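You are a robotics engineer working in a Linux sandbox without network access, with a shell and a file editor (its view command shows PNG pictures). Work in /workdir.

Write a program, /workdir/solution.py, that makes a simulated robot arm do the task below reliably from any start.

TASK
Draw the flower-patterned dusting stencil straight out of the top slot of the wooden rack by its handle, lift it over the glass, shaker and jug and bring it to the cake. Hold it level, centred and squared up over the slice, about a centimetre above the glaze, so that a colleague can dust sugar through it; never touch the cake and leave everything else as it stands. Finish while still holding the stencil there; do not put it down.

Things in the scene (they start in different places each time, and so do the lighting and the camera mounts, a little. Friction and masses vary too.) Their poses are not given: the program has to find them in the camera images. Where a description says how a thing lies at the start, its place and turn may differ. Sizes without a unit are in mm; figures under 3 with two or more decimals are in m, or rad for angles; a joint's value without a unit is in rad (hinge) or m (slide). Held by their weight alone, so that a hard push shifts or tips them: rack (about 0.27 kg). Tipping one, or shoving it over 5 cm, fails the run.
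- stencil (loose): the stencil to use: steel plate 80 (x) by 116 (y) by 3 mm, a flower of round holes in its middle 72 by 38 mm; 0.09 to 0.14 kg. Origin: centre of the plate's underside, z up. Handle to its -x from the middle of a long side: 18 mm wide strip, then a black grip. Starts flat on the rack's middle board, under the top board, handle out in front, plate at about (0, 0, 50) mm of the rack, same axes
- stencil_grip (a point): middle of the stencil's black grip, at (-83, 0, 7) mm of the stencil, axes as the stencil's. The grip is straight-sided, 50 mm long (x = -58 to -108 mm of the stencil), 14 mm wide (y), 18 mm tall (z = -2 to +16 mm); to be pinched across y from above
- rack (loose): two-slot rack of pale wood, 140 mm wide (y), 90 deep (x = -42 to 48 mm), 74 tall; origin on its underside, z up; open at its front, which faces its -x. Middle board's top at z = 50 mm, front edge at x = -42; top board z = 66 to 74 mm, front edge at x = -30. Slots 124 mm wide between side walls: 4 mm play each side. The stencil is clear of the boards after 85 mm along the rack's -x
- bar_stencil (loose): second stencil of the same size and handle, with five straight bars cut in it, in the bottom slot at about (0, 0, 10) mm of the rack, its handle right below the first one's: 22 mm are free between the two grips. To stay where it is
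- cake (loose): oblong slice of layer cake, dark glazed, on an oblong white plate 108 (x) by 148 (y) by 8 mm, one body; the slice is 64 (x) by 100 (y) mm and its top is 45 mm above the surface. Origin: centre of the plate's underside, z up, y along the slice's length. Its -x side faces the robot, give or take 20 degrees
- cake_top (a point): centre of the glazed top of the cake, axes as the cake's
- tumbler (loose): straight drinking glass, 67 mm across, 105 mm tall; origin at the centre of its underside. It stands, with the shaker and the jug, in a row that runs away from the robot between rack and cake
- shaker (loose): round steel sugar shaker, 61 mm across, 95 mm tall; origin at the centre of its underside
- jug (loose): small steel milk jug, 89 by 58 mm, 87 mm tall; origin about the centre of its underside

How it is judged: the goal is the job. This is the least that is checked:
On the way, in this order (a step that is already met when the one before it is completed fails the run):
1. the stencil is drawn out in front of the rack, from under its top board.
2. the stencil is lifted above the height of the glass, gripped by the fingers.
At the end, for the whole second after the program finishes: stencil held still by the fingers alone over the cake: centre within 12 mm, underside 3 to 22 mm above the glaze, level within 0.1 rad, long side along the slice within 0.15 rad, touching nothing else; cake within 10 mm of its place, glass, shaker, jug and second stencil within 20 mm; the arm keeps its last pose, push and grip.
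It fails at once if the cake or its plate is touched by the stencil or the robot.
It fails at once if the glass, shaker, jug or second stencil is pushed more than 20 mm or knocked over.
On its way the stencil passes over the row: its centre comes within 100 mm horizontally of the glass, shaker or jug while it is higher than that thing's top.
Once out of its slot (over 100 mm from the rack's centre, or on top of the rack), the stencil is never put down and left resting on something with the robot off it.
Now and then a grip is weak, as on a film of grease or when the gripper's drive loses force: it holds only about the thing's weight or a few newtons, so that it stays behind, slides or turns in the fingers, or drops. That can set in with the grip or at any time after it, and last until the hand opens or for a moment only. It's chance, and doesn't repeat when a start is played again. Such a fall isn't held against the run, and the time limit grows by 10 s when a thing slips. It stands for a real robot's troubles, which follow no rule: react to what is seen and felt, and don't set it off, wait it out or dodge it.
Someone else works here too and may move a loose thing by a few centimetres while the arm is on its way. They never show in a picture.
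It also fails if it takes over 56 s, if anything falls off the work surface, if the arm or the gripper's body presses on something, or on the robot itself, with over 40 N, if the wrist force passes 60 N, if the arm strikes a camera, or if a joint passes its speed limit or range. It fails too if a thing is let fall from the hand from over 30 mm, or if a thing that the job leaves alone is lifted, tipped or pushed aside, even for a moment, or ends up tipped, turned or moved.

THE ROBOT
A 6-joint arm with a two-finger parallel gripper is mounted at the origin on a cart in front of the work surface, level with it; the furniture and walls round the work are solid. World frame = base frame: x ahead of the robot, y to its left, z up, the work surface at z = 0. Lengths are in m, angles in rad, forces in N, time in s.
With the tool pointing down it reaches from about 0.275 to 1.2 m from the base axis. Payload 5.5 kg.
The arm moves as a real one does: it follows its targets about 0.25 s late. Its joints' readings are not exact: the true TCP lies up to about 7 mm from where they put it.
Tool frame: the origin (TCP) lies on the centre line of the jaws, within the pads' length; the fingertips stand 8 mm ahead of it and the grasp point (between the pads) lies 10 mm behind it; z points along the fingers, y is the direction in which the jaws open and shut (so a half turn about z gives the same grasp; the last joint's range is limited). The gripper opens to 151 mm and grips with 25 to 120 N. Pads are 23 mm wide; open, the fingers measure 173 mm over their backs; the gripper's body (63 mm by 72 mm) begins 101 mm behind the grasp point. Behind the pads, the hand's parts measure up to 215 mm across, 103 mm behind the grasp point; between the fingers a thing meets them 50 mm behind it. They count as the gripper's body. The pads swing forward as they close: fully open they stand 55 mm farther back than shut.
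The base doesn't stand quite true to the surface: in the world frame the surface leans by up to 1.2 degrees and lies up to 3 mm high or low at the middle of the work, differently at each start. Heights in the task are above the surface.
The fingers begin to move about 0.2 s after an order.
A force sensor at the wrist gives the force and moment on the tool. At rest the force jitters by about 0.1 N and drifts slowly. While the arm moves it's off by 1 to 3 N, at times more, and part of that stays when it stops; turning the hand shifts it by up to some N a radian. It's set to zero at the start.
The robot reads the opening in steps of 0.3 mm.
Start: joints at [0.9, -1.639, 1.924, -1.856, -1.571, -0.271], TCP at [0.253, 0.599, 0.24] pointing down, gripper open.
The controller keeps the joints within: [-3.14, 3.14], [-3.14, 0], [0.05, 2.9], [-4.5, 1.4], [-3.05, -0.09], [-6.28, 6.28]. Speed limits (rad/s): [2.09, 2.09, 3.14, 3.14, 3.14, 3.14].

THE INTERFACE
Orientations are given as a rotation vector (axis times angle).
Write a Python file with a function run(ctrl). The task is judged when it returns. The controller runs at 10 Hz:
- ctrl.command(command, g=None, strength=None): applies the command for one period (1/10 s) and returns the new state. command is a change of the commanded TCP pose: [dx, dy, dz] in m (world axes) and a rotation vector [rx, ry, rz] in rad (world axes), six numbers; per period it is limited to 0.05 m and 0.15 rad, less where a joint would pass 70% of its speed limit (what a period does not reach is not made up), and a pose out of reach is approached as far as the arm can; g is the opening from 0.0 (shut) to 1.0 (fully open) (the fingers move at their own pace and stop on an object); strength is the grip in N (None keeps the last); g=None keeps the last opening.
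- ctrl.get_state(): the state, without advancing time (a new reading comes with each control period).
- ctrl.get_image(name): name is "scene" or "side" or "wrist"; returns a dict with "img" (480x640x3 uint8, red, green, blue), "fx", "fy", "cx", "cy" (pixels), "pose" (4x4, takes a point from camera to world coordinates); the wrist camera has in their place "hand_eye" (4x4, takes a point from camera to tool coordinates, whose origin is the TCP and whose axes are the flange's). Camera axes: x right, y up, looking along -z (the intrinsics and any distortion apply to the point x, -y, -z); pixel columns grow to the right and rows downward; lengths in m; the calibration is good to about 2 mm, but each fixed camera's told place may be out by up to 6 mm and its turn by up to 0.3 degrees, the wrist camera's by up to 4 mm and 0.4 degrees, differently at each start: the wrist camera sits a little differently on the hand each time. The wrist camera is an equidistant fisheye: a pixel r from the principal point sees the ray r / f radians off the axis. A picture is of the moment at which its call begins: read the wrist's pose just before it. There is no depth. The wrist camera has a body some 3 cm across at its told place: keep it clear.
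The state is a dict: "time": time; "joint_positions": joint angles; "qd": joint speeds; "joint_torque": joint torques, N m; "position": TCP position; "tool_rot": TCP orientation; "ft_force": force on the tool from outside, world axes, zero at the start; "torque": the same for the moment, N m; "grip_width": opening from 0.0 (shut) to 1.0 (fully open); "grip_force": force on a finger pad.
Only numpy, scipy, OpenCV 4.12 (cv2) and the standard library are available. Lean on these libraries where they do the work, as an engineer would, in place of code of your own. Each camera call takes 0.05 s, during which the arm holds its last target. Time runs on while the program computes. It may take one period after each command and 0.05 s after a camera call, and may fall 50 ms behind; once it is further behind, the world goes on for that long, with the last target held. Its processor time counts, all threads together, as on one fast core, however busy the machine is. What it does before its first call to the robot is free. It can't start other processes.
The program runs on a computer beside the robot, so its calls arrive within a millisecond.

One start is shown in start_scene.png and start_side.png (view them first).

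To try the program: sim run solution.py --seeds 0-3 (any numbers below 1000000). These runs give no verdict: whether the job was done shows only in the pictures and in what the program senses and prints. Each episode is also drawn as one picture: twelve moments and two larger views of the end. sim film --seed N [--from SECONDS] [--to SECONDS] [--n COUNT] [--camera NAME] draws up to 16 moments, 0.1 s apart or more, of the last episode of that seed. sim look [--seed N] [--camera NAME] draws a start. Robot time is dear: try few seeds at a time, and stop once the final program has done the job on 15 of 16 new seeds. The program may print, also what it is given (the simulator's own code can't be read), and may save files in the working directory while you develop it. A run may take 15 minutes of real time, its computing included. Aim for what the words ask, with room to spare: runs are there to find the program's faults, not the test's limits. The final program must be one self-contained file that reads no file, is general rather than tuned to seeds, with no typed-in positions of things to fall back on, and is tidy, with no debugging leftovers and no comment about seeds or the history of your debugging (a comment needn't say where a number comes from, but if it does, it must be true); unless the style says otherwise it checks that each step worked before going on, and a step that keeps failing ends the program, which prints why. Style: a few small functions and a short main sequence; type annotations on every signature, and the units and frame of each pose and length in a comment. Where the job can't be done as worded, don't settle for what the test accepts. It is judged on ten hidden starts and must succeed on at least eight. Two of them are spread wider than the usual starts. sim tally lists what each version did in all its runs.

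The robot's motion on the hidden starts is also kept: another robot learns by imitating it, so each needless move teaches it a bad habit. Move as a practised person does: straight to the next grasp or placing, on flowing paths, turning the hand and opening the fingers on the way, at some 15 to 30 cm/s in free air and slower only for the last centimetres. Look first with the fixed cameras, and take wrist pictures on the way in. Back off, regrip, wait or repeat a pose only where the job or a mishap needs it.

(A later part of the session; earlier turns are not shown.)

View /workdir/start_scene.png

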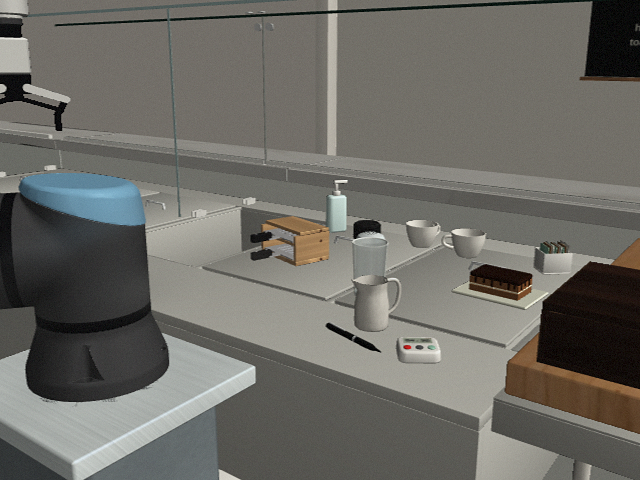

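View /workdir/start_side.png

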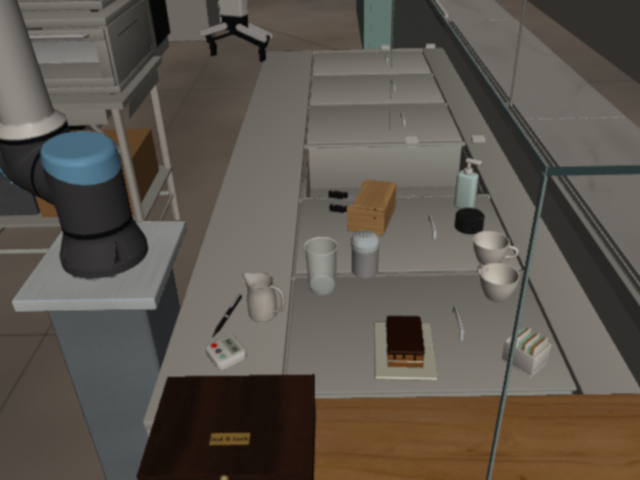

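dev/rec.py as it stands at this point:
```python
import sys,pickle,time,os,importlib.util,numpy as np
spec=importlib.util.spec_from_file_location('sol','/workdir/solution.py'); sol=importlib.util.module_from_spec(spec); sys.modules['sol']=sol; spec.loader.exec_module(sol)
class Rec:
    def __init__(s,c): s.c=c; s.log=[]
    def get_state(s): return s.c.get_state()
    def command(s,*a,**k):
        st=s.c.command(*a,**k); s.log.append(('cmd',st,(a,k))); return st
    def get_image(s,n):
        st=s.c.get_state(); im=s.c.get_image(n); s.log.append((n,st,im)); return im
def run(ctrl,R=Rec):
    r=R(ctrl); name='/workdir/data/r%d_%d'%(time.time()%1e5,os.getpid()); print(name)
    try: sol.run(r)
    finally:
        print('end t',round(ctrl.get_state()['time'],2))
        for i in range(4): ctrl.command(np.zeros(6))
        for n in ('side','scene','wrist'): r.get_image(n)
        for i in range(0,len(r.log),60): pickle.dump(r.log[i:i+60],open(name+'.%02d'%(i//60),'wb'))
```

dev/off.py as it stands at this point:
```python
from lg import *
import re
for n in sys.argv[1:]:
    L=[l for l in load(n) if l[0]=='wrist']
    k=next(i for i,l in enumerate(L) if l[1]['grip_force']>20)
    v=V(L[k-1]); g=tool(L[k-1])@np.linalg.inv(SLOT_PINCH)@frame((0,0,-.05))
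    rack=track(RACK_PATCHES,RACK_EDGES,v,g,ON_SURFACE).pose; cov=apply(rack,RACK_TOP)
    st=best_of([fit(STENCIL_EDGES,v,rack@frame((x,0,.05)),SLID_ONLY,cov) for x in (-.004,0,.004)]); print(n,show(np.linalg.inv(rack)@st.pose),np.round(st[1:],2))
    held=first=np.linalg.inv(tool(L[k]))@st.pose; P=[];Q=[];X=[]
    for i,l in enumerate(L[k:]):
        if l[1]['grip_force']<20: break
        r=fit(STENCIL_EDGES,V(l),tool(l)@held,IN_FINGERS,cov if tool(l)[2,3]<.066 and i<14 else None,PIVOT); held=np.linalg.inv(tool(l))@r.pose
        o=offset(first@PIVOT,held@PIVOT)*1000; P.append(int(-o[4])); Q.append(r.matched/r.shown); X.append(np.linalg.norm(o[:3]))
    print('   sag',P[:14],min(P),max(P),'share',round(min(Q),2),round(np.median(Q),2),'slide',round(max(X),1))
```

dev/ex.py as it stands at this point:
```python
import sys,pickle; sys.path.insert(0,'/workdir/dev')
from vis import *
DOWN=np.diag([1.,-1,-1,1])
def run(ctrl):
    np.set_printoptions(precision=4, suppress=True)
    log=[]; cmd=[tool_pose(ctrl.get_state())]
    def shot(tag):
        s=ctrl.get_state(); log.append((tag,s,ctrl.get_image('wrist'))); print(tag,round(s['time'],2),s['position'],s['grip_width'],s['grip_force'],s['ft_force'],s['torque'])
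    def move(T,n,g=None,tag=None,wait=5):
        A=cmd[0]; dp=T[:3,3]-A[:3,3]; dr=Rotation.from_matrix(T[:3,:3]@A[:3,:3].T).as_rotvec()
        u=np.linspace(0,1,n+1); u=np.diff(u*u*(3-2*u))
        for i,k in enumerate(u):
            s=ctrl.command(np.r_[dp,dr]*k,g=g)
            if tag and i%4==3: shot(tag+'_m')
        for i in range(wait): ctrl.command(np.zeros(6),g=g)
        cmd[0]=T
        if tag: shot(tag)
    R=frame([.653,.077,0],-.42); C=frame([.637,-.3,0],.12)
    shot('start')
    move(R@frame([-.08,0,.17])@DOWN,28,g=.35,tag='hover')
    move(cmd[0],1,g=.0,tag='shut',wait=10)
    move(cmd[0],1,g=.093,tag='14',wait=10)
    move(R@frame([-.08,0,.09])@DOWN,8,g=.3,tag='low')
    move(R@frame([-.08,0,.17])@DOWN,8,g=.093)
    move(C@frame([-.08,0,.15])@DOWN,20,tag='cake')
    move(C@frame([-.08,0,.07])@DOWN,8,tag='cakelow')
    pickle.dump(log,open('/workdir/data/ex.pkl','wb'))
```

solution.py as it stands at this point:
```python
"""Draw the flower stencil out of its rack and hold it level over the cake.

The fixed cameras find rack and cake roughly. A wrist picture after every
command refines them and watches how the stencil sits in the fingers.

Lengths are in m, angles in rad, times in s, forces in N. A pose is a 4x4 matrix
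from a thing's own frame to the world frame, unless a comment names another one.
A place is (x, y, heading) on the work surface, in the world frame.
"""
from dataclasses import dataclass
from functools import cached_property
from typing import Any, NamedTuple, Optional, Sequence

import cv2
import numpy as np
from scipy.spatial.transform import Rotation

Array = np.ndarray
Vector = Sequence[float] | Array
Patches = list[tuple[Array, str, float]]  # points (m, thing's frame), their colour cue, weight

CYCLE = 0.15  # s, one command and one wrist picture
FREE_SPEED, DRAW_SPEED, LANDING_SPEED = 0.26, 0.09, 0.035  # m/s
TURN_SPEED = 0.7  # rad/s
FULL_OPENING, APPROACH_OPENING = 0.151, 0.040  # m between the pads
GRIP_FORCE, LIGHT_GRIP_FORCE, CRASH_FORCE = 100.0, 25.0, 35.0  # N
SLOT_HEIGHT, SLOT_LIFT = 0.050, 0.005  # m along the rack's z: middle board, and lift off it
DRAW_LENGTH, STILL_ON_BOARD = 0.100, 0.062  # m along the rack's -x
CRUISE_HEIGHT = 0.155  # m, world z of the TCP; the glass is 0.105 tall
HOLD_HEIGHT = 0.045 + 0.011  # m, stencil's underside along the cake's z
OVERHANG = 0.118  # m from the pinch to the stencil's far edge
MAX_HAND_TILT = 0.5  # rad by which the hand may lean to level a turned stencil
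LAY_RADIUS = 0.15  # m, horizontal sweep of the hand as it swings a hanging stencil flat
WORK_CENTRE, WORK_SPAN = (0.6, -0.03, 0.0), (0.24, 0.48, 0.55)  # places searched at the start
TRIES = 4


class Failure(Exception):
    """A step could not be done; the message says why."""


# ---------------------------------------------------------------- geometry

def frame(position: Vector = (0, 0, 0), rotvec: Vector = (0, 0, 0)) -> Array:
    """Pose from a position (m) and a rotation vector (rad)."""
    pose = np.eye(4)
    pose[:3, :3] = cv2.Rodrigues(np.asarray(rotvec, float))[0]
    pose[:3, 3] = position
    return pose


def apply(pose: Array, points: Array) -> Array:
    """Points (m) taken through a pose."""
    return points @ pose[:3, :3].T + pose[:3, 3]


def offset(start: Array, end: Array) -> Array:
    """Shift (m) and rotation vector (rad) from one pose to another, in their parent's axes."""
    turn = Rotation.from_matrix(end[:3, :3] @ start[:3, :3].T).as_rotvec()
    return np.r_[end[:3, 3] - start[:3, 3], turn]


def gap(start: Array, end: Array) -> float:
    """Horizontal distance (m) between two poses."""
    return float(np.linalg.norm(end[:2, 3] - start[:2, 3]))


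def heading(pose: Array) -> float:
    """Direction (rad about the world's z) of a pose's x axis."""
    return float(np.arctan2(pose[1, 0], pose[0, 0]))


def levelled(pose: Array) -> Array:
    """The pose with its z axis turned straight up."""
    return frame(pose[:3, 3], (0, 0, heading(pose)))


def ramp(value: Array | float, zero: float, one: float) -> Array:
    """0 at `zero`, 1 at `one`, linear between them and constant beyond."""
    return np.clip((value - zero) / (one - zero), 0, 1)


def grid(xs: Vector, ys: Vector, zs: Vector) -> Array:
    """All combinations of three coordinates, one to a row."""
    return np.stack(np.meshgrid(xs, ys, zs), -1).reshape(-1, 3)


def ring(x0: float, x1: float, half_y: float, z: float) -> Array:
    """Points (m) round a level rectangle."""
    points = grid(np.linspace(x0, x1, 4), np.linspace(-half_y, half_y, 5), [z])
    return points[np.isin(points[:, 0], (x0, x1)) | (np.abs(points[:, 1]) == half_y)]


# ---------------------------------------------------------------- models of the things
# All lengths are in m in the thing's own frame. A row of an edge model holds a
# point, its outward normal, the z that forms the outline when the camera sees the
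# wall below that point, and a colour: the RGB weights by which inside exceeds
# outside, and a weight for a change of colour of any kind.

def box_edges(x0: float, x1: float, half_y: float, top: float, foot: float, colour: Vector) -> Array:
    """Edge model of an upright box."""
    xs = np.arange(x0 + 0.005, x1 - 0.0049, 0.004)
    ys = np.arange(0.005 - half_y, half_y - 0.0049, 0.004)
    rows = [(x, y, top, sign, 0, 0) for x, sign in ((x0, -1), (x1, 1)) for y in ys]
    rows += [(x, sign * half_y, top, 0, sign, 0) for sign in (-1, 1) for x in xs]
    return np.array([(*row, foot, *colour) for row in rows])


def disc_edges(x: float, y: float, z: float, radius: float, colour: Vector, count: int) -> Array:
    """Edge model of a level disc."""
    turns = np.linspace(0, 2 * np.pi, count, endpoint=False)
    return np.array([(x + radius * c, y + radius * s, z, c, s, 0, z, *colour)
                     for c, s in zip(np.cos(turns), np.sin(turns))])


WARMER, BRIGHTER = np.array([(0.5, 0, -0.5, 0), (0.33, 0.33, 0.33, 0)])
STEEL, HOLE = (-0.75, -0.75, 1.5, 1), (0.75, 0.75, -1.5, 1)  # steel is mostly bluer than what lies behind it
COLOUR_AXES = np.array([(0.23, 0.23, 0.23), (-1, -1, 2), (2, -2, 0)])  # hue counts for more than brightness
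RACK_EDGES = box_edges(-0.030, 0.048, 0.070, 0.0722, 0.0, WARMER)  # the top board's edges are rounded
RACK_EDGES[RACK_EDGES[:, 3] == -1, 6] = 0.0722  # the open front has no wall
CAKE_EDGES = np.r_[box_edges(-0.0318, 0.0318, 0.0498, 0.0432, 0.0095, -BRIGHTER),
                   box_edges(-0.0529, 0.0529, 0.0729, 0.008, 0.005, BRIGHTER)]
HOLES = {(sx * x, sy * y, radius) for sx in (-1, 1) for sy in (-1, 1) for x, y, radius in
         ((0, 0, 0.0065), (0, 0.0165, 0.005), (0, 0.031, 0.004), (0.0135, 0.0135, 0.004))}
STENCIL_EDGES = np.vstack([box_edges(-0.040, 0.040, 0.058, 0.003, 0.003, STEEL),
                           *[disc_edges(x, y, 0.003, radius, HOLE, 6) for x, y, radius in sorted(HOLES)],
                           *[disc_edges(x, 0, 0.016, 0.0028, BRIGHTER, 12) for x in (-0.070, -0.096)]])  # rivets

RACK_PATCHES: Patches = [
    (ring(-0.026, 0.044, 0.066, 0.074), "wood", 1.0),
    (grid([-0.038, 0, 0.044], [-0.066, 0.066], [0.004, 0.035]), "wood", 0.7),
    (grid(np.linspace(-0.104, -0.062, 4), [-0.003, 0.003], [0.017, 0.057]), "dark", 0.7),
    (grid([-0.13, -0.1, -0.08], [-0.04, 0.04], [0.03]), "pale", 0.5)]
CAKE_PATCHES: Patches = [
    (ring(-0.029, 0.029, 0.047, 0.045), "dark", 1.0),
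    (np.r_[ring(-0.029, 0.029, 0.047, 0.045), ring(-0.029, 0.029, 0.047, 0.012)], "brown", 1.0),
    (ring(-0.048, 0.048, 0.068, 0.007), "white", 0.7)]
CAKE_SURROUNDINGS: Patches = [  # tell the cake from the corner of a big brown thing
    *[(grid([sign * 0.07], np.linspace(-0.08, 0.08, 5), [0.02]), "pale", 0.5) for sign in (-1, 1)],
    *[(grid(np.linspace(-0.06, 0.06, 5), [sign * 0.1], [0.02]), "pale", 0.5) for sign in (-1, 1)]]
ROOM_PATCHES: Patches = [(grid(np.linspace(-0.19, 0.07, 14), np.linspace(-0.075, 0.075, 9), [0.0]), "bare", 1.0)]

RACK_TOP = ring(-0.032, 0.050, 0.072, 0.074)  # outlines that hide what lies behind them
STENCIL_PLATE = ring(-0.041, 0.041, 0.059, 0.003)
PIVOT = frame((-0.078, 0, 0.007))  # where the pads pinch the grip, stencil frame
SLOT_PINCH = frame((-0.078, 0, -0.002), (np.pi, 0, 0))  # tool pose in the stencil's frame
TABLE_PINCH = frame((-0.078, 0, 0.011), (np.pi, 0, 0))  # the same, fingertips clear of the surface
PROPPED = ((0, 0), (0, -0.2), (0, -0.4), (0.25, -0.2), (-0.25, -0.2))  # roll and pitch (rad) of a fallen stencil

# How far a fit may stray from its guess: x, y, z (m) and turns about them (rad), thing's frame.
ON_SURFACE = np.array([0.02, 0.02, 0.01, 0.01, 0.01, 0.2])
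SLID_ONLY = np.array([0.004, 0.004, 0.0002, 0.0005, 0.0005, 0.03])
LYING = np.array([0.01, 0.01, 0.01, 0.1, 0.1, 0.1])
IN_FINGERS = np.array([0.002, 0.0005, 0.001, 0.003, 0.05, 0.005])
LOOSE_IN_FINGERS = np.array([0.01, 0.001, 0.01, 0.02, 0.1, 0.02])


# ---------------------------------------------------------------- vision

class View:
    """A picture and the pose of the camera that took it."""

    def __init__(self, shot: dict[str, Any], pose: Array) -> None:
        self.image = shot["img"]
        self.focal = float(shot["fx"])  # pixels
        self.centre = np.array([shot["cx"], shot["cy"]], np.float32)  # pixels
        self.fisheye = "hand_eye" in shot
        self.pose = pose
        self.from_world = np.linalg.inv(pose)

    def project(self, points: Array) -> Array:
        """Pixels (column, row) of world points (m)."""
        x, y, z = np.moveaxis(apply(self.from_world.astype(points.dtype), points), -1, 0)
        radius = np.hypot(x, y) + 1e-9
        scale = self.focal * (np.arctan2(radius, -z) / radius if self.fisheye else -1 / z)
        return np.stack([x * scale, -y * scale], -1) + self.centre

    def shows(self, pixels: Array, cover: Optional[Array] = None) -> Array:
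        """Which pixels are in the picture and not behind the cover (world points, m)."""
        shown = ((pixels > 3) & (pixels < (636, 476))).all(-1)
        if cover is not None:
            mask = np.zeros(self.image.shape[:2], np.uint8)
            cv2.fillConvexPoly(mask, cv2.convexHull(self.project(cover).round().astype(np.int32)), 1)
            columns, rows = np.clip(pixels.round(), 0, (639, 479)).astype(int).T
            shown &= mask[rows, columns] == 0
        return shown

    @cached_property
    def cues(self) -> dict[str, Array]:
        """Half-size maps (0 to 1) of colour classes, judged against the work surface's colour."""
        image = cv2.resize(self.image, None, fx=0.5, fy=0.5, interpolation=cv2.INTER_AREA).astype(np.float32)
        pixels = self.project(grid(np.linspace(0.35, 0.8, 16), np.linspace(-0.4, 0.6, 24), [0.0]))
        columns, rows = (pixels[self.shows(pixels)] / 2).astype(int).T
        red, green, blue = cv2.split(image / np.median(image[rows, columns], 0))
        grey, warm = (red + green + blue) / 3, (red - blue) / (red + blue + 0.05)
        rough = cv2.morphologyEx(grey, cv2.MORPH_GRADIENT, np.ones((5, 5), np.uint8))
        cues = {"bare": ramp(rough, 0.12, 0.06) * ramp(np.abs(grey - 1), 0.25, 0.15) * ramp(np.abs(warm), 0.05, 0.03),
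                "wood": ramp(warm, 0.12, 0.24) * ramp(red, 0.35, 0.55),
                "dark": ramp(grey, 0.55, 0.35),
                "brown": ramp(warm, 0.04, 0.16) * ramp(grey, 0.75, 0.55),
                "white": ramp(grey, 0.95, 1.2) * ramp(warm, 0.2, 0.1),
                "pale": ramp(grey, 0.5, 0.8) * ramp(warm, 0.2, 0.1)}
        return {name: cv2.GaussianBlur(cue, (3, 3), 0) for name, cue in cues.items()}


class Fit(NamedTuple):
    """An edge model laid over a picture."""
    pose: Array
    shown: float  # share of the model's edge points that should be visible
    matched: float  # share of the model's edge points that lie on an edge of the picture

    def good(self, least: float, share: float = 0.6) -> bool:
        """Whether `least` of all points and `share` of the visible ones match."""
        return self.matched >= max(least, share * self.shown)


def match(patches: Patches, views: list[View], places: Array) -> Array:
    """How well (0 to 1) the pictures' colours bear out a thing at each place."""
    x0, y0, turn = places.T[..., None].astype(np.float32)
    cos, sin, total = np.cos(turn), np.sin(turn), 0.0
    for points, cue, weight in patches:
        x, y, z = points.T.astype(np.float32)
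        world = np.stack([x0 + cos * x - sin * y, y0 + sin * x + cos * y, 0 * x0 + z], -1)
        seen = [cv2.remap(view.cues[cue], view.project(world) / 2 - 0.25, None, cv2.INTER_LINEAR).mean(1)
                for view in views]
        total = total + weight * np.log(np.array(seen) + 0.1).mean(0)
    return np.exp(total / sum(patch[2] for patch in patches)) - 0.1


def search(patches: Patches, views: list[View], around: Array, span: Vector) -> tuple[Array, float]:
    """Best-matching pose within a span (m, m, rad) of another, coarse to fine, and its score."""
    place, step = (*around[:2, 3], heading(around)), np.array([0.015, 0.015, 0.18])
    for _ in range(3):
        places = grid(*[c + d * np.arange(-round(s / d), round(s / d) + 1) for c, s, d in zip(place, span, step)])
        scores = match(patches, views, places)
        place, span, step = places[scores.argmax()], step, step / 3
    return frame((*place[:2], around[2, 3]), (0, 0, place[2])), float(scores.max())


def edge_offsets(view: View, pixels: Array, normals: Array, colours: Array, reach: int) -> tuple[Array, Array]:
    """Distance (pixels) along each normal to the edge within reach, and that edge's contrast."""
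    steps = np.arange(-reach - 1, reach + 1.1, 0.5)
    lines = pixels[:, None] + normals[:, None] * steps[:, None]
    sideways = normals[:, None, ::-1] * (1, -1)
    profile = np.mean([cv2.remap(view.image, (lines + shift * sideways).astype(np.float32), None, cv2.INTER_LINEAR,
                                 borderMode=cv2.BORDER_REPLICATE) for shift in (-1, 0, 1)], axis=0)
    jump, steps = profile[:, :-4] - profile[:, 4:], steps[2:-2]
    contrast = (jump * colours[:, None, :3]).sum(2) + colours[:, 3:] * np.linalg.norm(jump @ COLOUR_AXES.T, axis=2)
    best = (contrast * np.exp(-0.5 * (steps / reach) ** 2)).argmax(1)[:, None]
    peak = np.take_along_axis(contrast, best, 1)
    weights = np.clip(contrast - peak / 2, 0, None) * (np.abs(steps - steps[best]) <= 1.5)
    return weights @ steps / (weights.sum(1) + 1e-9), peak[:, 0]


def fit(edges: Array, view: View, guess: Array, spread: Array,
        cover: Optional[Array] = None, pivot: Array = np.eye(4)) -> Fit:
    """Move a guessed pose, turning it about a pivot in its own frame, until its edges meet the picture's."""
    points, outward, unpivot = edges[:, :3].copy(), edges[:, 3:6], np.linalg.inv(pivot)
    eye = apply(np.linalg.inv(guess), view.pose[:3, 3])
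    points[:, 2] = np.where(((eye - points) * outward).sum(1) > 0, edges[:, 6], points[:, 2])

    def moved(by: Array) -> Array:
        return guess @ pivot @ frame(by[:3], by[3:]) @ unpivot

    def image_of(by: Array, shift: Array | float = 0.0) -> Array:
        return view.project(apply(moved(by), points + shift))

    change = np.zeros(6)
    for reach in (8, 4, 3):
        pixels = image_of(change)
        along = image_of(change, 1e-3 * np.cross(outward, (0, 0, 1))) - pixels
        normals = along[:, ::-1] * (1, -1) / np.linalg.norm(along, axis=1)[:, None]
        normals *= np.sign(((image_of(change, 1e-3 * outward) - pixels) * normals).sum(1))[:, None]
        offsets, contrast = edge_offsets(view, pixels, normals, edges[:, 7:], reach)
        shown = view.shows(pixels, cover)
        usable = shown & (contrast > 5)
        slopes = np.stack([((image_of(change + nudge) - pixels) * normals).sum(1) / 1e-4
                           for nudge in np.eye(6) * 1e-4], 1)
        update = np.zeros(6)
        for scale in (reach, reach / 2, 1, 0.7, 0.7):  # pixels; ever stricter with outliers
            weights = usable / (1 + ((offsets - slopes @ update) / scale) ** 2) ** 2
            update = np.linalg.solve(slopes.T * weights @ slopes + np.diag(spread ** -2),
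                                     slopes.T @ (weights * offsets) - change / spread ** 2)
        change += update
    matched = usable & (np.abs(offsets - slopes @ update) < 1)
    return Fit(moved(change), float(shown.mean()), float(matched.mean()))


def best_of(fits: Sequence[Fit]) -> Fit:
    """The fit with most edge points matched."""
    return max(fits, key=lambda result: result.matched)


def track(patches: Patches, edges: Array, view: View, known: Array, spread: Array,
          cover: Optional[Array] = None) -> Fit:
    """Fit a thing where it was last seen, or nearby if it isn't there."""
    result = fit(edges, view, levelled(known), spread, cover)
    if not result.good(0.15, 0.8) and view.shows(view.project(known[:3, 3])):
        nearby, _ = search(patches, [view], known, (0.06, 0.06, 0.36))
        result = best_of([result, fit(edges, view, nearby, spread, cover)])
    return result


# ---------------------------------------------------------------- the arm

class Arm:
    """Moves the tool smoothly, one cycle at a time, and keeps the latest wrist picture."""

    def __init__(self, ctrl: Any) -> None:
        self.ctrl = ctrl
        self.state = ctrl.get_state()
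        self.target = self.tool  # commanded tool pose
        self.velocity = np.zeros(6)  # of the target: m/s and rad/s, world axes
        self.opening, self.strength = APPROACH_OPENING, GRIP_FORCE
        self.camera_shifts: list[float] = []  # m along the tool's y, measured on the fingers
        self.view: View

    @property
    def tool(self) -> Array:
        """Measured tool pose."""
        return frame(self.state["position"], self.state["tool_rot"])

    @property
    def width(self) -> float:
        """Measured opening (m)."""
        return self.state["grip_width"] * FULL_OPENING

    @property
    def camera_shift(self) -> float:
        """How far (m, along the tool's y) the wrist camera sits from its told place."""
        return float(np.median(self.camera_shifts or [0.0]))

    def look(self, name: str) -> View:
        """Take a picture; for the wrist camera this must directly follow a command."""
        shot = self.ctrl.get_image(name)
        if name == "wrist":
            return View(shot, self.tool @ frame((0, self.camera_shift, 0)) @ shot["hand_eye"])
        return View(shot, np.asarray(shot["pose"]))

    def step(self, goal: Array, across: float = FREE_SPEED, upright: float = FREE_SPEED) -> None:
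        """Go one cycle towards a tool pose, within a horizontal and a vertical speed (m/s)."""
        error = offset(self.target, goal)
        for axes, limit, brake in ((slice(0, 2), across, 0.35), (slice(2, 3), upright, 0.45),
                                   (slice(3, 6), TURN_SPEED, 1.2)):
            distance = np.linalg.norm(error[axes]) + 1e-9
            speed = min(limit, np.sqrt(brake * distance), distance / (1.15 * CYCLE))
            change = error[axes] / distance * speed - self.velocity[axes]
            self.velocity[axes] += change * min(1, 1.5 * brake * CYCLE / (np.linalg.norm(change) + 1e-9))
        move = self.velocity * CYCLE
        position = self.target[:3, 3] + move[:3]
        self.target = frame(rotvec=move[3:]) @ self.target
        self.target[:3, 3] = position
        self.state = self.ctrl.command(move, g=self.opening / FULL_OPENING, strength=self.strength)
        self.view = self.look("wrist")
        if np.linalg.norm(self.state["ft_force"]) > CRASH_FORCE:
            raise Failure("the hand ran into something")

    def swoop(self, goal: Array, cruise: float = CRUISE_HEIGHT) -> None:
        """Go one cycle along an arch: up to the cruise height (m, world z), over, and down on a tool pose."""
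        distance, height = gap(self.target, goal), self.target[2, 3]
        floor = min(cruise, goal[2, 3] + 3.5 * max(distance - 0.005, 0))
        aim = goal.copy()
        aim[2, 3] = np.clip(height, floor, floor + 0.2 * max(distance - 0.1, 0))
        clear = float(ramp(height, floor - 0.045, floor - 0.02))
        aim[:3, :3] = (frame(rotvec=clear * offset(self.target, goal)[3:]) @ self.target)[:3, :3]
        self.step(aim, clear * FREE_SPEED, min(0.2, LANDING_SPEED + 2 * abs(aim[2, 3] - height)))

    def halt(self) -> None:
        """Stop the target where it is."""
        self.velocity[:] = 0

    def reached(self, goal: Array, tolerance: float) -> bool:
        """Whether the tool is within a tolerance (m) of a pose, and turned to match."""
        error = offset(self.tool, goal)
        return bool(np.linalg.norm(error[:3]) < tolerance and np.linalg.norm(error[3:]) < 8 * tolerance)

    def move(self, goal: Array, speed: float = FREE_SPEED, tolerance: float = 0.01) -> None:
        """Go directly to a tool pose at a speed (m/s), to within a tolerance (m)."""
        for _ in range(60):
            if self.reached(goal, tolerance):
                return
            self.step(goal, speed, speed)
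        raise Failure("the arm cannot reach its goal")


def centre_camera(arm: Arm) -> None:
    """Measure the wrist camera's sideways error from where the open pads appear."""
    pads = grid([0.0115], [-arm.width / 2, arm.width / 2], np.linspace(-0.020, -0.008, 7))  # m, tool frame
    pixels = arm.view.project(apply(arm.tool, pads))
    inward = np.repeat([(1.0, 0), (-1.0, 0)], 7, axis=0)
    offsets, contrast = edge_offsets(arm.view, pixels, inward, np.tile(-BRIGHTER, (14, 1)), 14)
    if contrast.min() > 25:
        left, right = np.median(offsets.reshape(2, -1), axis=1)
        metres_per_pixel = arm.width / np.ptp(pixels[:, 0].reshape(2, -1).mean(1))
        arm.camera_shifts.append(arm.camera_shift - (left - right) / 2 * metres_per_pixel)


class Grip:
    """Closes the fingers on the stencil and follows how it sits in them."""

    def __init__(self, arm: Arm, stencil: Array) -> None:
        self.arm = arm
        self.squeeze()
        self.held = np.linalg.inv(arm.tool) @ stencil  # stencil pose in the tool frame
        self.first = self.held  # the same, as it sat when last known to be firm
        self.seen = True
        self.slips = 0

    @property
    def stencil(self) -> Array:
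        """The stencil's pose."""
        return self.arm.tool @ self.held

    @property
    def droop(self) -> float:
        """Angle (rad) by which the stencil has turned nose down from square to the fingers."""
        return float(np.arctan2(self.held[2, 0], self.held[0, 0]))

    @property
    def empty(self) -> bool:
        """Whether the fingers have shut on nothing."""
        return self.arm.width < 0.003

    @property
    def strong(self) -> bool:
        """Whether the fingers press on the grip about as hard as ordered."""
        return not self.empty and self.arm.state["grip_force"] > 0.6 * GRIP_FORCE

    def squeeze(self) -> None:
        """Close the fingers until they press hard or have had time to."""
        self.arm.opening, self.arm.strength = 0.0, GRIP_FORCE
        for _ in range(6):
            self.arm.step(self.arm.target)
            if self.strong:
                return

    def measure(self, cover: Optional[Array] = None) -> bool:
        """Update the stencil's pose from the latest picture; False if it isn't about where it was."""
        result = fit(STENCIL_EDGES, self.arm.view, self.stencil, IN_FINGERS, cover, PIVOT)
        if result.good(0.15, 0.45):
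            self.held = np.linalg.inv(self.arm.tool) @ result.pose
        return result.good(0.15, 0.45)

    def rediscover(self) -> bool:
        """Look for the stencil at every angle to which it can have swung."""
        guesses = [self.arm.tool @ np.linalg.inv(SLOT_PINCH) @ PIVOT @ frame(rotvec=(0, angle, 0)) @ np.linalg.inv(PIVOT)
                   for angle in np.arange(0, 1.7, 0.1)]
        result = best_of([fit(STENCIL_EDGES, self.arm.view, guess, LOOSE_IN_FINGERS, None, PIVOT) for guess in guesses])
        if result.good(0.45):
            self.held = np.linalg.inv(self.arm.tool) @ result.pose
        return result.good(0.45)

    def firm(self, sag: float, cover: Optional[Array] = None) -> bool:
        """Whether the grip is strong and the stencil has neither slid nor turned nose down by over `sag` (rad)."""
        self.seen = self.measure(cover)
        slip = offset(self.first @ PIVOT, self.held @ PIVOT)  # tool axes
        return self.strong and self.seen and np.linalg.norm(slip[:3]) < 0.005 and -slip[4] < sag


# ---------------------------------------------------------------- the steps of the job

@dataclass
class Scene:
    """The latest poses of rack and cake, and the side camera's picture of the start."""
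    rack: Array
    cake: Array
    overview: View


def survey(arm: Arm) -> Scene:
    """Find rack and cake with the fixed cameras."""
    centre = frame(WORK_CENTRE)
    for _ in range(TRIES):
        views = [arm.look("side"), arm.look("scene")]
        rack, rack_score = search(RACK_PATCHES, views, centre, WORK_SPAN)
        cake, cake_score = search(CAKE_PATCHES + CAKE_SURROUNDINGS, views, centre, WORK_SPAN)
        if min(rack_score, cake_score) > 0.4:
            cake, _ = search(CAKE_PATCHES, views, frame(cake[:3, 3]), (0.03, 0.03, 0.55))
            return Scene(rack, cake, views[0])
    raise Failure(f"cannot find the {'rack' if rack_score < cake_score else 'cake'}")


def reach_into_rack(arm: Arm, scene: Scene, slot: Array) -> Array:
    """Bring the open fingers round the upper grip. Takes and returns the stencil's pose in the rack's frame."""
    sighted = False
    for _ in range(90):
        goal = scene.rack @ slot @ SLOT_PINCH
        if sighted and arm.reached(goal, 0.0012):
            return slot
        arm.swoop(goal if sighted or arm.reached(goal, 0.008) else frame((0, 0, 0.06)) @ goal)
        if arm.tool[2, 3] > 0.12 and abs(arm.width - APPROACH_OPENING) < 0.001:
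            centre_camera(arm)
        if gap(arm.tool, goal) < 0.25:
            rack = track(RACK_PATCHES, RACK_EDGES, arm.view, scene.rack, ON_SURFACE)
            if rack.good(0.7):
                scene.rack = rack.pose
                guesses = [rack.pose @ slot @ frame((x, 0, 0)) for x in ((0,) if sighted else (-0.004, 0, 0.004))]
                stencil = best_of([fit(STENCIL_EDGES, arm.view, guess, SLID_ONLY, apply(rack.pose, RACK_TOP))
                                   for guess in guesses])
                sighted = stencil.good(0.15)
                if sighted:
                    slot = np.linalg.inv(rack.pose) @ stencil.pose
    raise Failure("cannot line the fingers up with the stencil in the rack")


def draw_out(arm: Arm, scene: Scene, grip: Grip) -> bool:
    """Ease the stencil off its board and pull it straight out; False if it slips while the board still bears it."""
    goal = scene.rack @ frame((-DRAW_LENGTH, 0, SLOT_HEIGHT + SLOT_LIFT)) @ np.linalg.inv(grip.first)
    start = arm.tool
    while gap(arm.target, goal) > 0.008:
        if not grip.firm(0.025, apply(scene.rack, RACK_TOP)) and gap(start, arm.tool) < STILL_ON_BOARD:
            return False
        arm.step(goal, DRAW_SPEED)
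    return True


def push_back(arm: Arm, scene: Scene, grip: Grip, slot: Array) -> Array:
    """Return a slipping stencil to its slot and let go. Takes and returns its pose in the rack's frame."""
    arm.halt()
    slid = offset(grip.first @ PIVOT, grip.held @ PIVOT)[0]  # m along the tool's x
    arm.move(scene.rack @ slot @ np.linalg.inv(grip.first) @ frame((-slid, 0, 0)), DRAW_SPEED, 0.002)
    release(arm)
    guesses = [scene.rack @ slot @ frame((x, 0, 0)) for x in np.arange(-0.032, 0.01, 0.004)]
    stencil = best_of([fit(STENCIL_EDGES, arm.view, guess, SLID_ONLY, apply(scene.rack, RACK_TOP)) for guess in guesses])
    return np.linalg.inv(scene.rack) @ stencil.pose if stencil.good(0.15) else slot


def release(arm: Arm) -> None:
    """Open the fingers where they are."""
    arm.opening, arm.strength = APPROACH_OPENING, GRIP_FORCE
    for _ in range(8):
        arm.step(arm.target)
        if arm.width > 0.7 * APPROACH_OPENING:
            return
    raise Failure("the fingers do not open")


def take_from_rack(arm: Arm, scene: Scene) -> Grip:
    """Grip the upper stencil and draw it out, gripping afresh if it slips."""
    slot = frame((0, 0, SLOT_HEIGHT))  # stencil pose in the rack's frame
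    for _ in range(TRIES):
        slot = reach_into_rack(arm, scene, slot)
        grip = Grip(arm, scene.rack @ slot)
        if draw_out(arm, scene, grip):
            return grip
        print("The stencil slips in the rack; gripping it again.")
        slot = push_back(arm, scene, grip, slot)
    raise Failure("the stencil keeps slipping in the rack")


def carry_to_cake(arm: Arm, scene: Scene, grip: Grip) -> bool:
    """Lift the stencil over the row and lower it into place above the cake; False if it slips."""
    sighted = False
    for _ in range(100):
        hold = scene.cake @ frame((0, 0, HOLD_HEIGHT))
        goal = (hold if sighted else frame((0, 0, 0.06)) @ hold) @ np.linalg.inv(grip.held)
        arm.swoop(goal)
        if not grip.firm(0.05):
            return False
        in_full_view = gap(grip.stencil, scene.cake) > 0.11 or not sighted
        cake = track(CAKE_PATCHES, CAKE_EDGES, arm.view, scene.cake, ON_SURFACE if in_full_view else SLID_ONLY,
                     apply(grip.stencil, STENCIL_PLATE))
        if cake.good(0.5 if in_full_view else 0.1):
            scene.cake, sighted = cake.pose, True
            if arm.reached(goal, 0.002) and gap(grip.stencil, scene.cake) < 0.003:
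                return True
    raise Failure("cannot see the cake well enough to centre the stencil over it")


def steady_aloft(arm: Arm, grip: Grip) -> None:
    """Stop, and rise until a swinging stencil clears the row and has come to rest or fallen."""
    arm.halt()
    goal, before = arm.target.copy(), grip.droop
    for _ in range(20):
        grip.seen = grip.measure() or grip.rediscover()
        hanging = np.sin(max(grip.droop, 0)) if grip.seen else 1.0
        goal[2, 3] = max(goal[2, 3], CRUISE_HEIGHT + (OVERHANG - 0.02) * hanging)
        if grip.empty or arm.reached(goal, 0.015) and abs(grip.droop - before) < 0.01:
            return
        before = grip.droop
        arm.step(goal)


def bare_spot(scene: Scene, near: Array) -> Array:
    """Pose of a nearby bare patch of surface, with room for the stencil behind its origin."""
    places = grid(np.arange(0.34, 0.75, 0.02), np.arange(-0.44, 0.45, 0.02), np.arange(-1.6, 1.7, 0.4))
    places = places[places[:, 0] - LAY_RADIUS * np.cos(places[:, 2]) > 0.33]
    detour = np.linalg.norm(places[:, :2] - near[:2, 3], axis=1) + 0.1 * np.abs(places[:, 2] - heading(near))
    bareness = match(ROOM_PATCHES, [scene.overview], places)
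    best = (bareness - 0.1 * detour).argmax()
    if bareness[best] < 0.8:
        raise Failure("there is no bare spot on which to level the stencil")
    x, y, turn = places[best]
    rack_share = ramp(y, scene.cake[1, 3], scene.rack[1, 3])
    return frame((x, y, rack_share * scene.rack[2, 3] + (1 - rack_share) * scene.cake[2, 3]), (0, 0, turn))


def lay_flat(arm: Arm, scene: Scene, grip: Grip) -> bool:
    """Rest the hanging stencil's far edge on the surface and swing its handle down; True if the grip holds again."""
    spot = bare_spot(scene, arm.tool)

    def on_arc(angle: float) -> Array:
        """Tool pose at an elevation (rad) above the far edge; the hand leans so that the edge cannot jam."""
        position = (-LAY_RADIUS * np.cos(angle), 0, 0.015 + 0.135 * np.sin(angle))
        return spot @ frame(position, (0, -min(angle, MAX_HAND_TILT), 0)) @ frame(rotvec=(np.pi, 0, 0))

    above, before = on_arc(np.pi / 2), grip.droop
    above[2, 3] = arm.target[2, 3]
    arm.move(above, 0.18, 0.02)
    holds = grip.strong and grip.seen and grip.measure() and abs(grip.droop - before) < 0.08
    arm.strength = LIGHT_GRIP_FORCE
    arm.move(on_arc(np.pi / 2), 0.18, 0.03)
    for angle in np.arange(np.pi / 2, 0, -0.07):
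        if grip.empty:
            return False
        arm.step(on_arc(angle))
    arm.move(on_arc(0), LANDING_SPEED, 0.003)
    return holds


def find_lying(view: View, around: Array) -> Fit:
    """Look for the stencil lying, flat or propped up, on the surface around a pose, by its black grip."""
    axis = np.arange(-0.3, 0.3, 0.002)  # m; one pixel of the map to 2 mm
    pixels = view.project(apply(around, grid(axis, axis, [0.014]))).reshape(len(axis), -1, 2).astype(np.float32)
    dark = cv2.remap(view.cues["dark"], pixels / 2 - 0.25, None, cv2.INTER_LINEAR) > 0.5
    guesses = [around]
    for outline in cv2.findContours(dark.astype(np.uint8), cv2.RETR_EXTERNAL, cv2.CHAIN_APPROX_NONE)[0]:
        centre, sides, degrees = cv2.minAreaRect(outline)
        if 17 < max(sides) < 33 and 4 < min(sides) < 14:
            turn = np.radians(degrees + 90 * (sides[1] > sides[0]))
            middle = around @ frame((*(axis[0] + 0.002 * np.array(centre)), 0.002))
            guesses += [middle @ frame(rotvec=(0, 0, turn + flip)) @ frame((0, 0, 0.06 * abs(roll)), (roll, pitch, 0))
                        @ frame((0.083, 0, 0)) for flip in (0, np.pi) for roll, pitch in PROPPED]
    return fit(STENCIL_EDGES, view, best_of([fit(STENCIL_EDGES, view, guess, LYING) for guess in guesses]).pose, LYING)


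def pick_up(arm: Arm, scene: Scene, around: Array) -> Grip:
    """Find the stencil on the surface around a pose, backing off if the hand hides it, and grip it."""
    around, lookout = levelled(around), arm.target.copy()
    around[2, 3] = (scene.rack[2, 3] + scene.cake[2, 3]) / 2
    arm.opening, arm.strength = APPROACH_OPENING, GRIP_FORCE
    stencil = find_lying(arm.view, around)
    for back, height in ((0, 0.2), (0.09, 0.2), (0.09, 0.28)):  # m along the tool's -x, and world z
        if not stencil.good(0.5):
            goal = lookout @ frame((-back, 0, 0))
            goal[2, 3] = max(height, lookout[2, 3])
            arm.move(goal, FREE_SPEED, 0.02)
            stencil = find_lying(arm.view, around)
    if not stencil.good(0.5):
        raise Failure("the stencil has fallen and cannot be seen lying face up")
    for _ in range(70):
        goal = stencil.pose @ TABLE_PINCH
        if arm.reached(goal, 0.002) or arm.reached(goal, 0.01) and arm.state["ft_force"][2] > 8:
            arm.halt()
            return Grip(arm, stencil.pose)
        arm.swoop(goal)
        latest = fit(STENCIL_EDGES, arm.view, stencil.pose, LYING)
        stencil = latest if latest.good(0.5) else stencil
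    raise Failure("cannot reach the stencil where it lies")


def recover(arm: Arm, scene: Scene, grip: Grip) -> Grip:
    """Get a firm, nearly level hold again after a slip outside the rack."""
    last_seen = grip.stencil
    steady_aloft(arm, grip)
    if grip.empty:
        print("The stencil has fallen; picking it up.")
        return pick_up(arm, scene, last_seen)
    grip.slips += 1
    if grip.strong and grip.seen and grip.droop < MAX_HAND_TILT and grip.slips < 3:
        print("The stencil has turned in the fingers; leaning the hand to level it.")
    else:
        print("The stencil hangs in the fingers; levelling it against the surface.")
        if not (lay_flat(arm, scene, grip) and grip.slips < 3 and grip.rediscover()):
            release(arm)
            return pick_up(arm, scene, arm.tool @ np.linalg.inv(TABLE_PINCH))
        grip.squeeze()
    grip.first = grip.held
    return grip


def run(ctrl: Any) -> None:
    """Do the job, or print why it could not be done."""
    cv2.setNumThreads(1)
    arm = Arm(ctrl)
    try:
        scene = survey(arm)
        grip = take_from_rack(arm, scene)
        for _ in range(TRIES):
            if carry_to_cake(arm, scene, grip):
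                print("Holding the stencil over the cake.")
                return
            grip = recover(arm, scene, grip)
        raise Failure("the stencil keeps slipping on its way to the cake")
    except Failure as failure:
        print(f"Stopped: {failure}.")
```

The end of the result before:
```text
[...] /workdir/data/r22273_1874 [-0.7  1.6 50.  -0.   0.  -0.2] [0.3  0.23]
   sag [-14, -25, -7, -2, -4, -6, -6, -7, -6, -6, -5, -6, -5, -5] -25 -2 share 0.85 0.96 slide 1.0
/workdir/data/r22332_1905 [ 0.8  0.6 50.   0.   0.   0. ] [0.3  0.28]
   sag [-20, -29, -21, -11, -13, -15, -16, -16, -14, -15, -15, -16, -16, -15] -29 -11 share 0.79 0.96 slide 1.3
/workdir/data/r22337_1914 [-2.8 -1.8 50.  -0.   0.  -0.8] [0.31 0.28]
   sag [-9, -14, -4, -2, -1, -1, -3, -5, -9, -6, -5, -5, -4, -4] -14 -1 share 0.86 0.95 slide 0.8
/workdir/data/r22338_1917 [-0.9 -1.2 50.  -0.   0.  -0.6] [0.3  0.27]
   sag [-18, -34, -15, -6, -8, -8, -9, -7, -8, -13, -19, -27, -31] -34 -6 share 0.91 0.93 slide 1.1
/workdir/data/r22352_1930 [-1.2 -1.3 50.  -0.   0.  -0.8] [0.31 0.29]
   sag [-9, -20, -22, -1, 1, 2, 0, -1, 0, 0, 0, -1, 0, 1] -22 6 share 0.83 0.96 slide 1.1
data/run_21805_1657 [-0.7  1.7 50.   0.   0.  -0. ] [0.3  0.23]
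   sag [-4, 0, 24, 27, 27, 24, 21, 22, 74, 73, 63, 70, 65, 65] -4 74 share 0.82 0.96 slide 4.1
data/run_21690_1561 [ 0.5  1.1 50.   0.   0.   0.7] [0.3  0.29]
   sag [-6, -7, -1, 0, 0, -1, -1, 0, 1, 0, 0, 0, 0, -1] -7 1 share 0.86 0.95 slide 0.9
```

```bash
cd /workdir; sed -i 's|    held=first=np.linalg.inv(tool(L\[k\]))@st.pose;|    st=fit(STENCIL_EDGES,v,st.pose,IN_FINGERS,cov,PIVOT); held=first=np.linalg.inv(tool(L[k-1]))@st.pose;|' dev/off.py; python3 dev/off.py $(grep -o '/workdir/data/r[0-9_]*' data/o.txt) data/run_21805_1657 data/run_21690_1561 | grep sag
```

```text
   sag [-4, 1, 13, 17, 17, 17, 15, 13, 8, 13, 14, 13, 13, 12] -4 17 share 0.86 0.98 slide 0.7
   sag [-11, -23, -2, 2, 1, 0, 0, 0, 0, 0, 1, 1, 0, 0] -23 4 share 0.83 0.95 slide 1.3
   sag [-17, -25, -26, -18, -14, -12, -14, -15, -16, -18, -17, -16, -14, -15] -26 -12 share 0.86 0.97 slide 2.2
   sag [-13, -24, -1, 6, 3, 1, 0, 0, 0, 0, 1, 0, 1, 0] -24 6 share 0.85 0.96 slide 1.6
   sag [-17, -26, -16, -4, -6, -9, -10, -10, -8, -9, -9, -10, -10, -9] -26 -4 share 0.79 0.95 slide 1.5
   sag [-6, -10, 2, 3, 3, 3, 1, 0, -5, -1, 0, 0, 0, 0] -10 3 share 0.86 0.95 slide 1.2
   sag [-14, -29, -6, 5, 2, 1, 0, 2, 2, -3, -8, -17, -21] -29 5 share 0.92 0.93 slide 1.5
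   sag [-10, -21, -23, -1, 2, 2, 0, -1, 0, 0, 0, -1, 0, 1] -23 6 share 0.83 0.96 slide 1.4
   sag [-3, 11, 40, 42, 41, 36, 32, 32, 84, 83, 73, 80, 74, 75] -3 84 share 0.82 0.96 slide 4.9
   sag [-5, -4, 1, 2, 2, 1, 1, 1, 3, 2, 3, 1, 2, 1] -5 4 share 0.86 0.95 slide 0.7
```

```bash
cd /workdir; python3 - <<'E'
s=open('solution.py').read()
def rep(a,b):
    global s
    assert s.count(a)==1,(s.count(a),a); s=s.replace(a,b)
rep('''    def __init__(self, arm: Arm, stencil: Array) -> None:
        self.arm = arm
        self.squeeze()
        self.held = np.linalg.inv(arm.tool) @ stencil  # stencil pose in the tool frame
        self.first = self.held  # the same, as it sat when last known to be firm
        self.seen = True
        self.slips = 0
''','''    def __init__(self, arm: Arm, stencil: Array, cover: Optional[Array] = None) -> None:
        self.arm = arm
        self.held = np.linalg.inv(arm.tool) @ stencil  # stencil pose in the tool frame
        self.seen = self.measure(cover)
        self.first = self.held  # the same, as it sat when last known to be firm
        self.slips = 0
        self.squeeze()
''')
rep("Grip(arm, scene.rack @ slot)","Grip(arm, scene.rack @ slot, apply(scene.rack, RACK_TOP))")
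rep("SLOT_LIFT)) @ np.linalg.inv(grip.first)","SLOT_LIFT)) @ SLOT_PINCH")
rep("slot @ np.linalg.inv(grip.first) @ frame((-slid","slot @ SLOT_PINCH @ frame((-slid")
rep("0.050, 0.005  #","0.050, 0.006  #")
rep("def draw_out(arm: Arm, scene: Scene, grip: Grip)","def draw_out(arm: Arm, scene: Scene, grip: Grip, sag: float)")
rep("grip.firm(0.025,","grip.firm(sag,")
rep('''    for _ in range(TRIES):
        slot = reach''','''    for attempt in range(TRIES):
        slot = reach''')
rep("draw_out(arm, scene, grip):","draw_out(arm, scene, grip, 0.028 + 0.005 * attempt):")
open('solution.py','w').write(s)
E
cat > dev/emu.py <<'E'
import sys; sys.path.insert(0,'/workdir/dev')
import rec
def make(trigger,width,cycles):
    class R(rec.Rec):
        n=0; left=None
        def command(s,c,g=None,strength=None):
            st=s.c.get_state()
            if g==0 and s.left is None:
                s.n+=1
                if s.n>=trigger: s.left=cycles; print('emulated loosening at',round(st['time'],2),st['position'].round(3))
            if s.left:
                if g>0: s.left=0
                else: s.left-=1; g=width/151
            return super().command(c,g=g,strength=strength)
    return lambda ctrl: rec.run(ctrl,R)
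E
mk(){ echo "import sys; sys.path.insert(0,'/workdir/dev')
import emu
run=emu.make($2,$3,$4)" > dev/e_$1.py; }
mk slot 4 14.2 999; mk hang 15 14.1 4; mk drop 16 20 3; mk weak 15 14.0 999
for m in slot:7 hang:0 drop:2 weak:4; do sim run dev/e_${m%:*}.py --seeds ${m#*:} ; done
```

```text
seed 7: ran (14.7 s, 0.15 s of it while the program computed)
  peaks (forces smoothed over 0.04 s; joint_speed as a share of its limit): {'wrist_N': 7.7, 'joint_speed': 0.3}
  printed:
    /workdir/data/r22547_2134
    emulated loosening at 5.8 [ 0.565 -0.23   0.053]
    The stencil slips in the rack; gripping it again.
    Holding the stencil over the cake.
    end t 12.85
seed 7 drawn, picture: /workdir/pics/film_31_7.png
1 run
seed 0: ran (16.92 s, 0.12 s of it while the program computed)
  peaks (forces smoothed over 0.04 s; joint_speed as a share of its limit): {'wrist_N': 23.37, 'joint_speed': 0.32}
  printed:
    /workdir/data/r22606_2153
    emulated loosening at 6.38 [0.483 0.136 0.077]
    The stencil has fallen; picking it up.
    Holding the stencil over the cake.
    end t 15.07
seed 0 drawn, picture: /workdir/pics/film_32_0.png
1 run
seed 2: ran (24.16 s, 0.16 s of it while the program computed)
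  peaks (forces smoothed over 0.04 s; joint_speed as a share of its limit): {'wrist_N': 8.78, 'joint_speed': 0.24}
  printed:
    /workdir/data/r22671_2172
    The stencil slips in the rack; gripping it again.
    emulated loosening at 7.01 [0.571 0.128 0.058]
    The stencil slips in the rack; gripping it again.
    Stopped: cannot line the fingers up with the stencil in the rack.
    end t 22.31
seed 2 drawn, picture: /workdir/pics/film_33_2.png
1 run
seed 4: ran (28.56 s, 0.21 s of it while the program computed)
  peaks (forces smoothed over 0.04 s; joint_speed as a share of its limit): {'wrist_N': 9.55, 'joint_speed': 0.33}
  printed:
    /workdir/data/r22785_2200
    emulated loosening at 6.39 [0.493 0.116 0.112]
    The stencil hangs in the fingers; levelling it against the surface.
    Holding the stencil over the cake.
    end t 26.71
seed 4 drawn, picture: /workdir/pics/film_34_4.png
1 run
```

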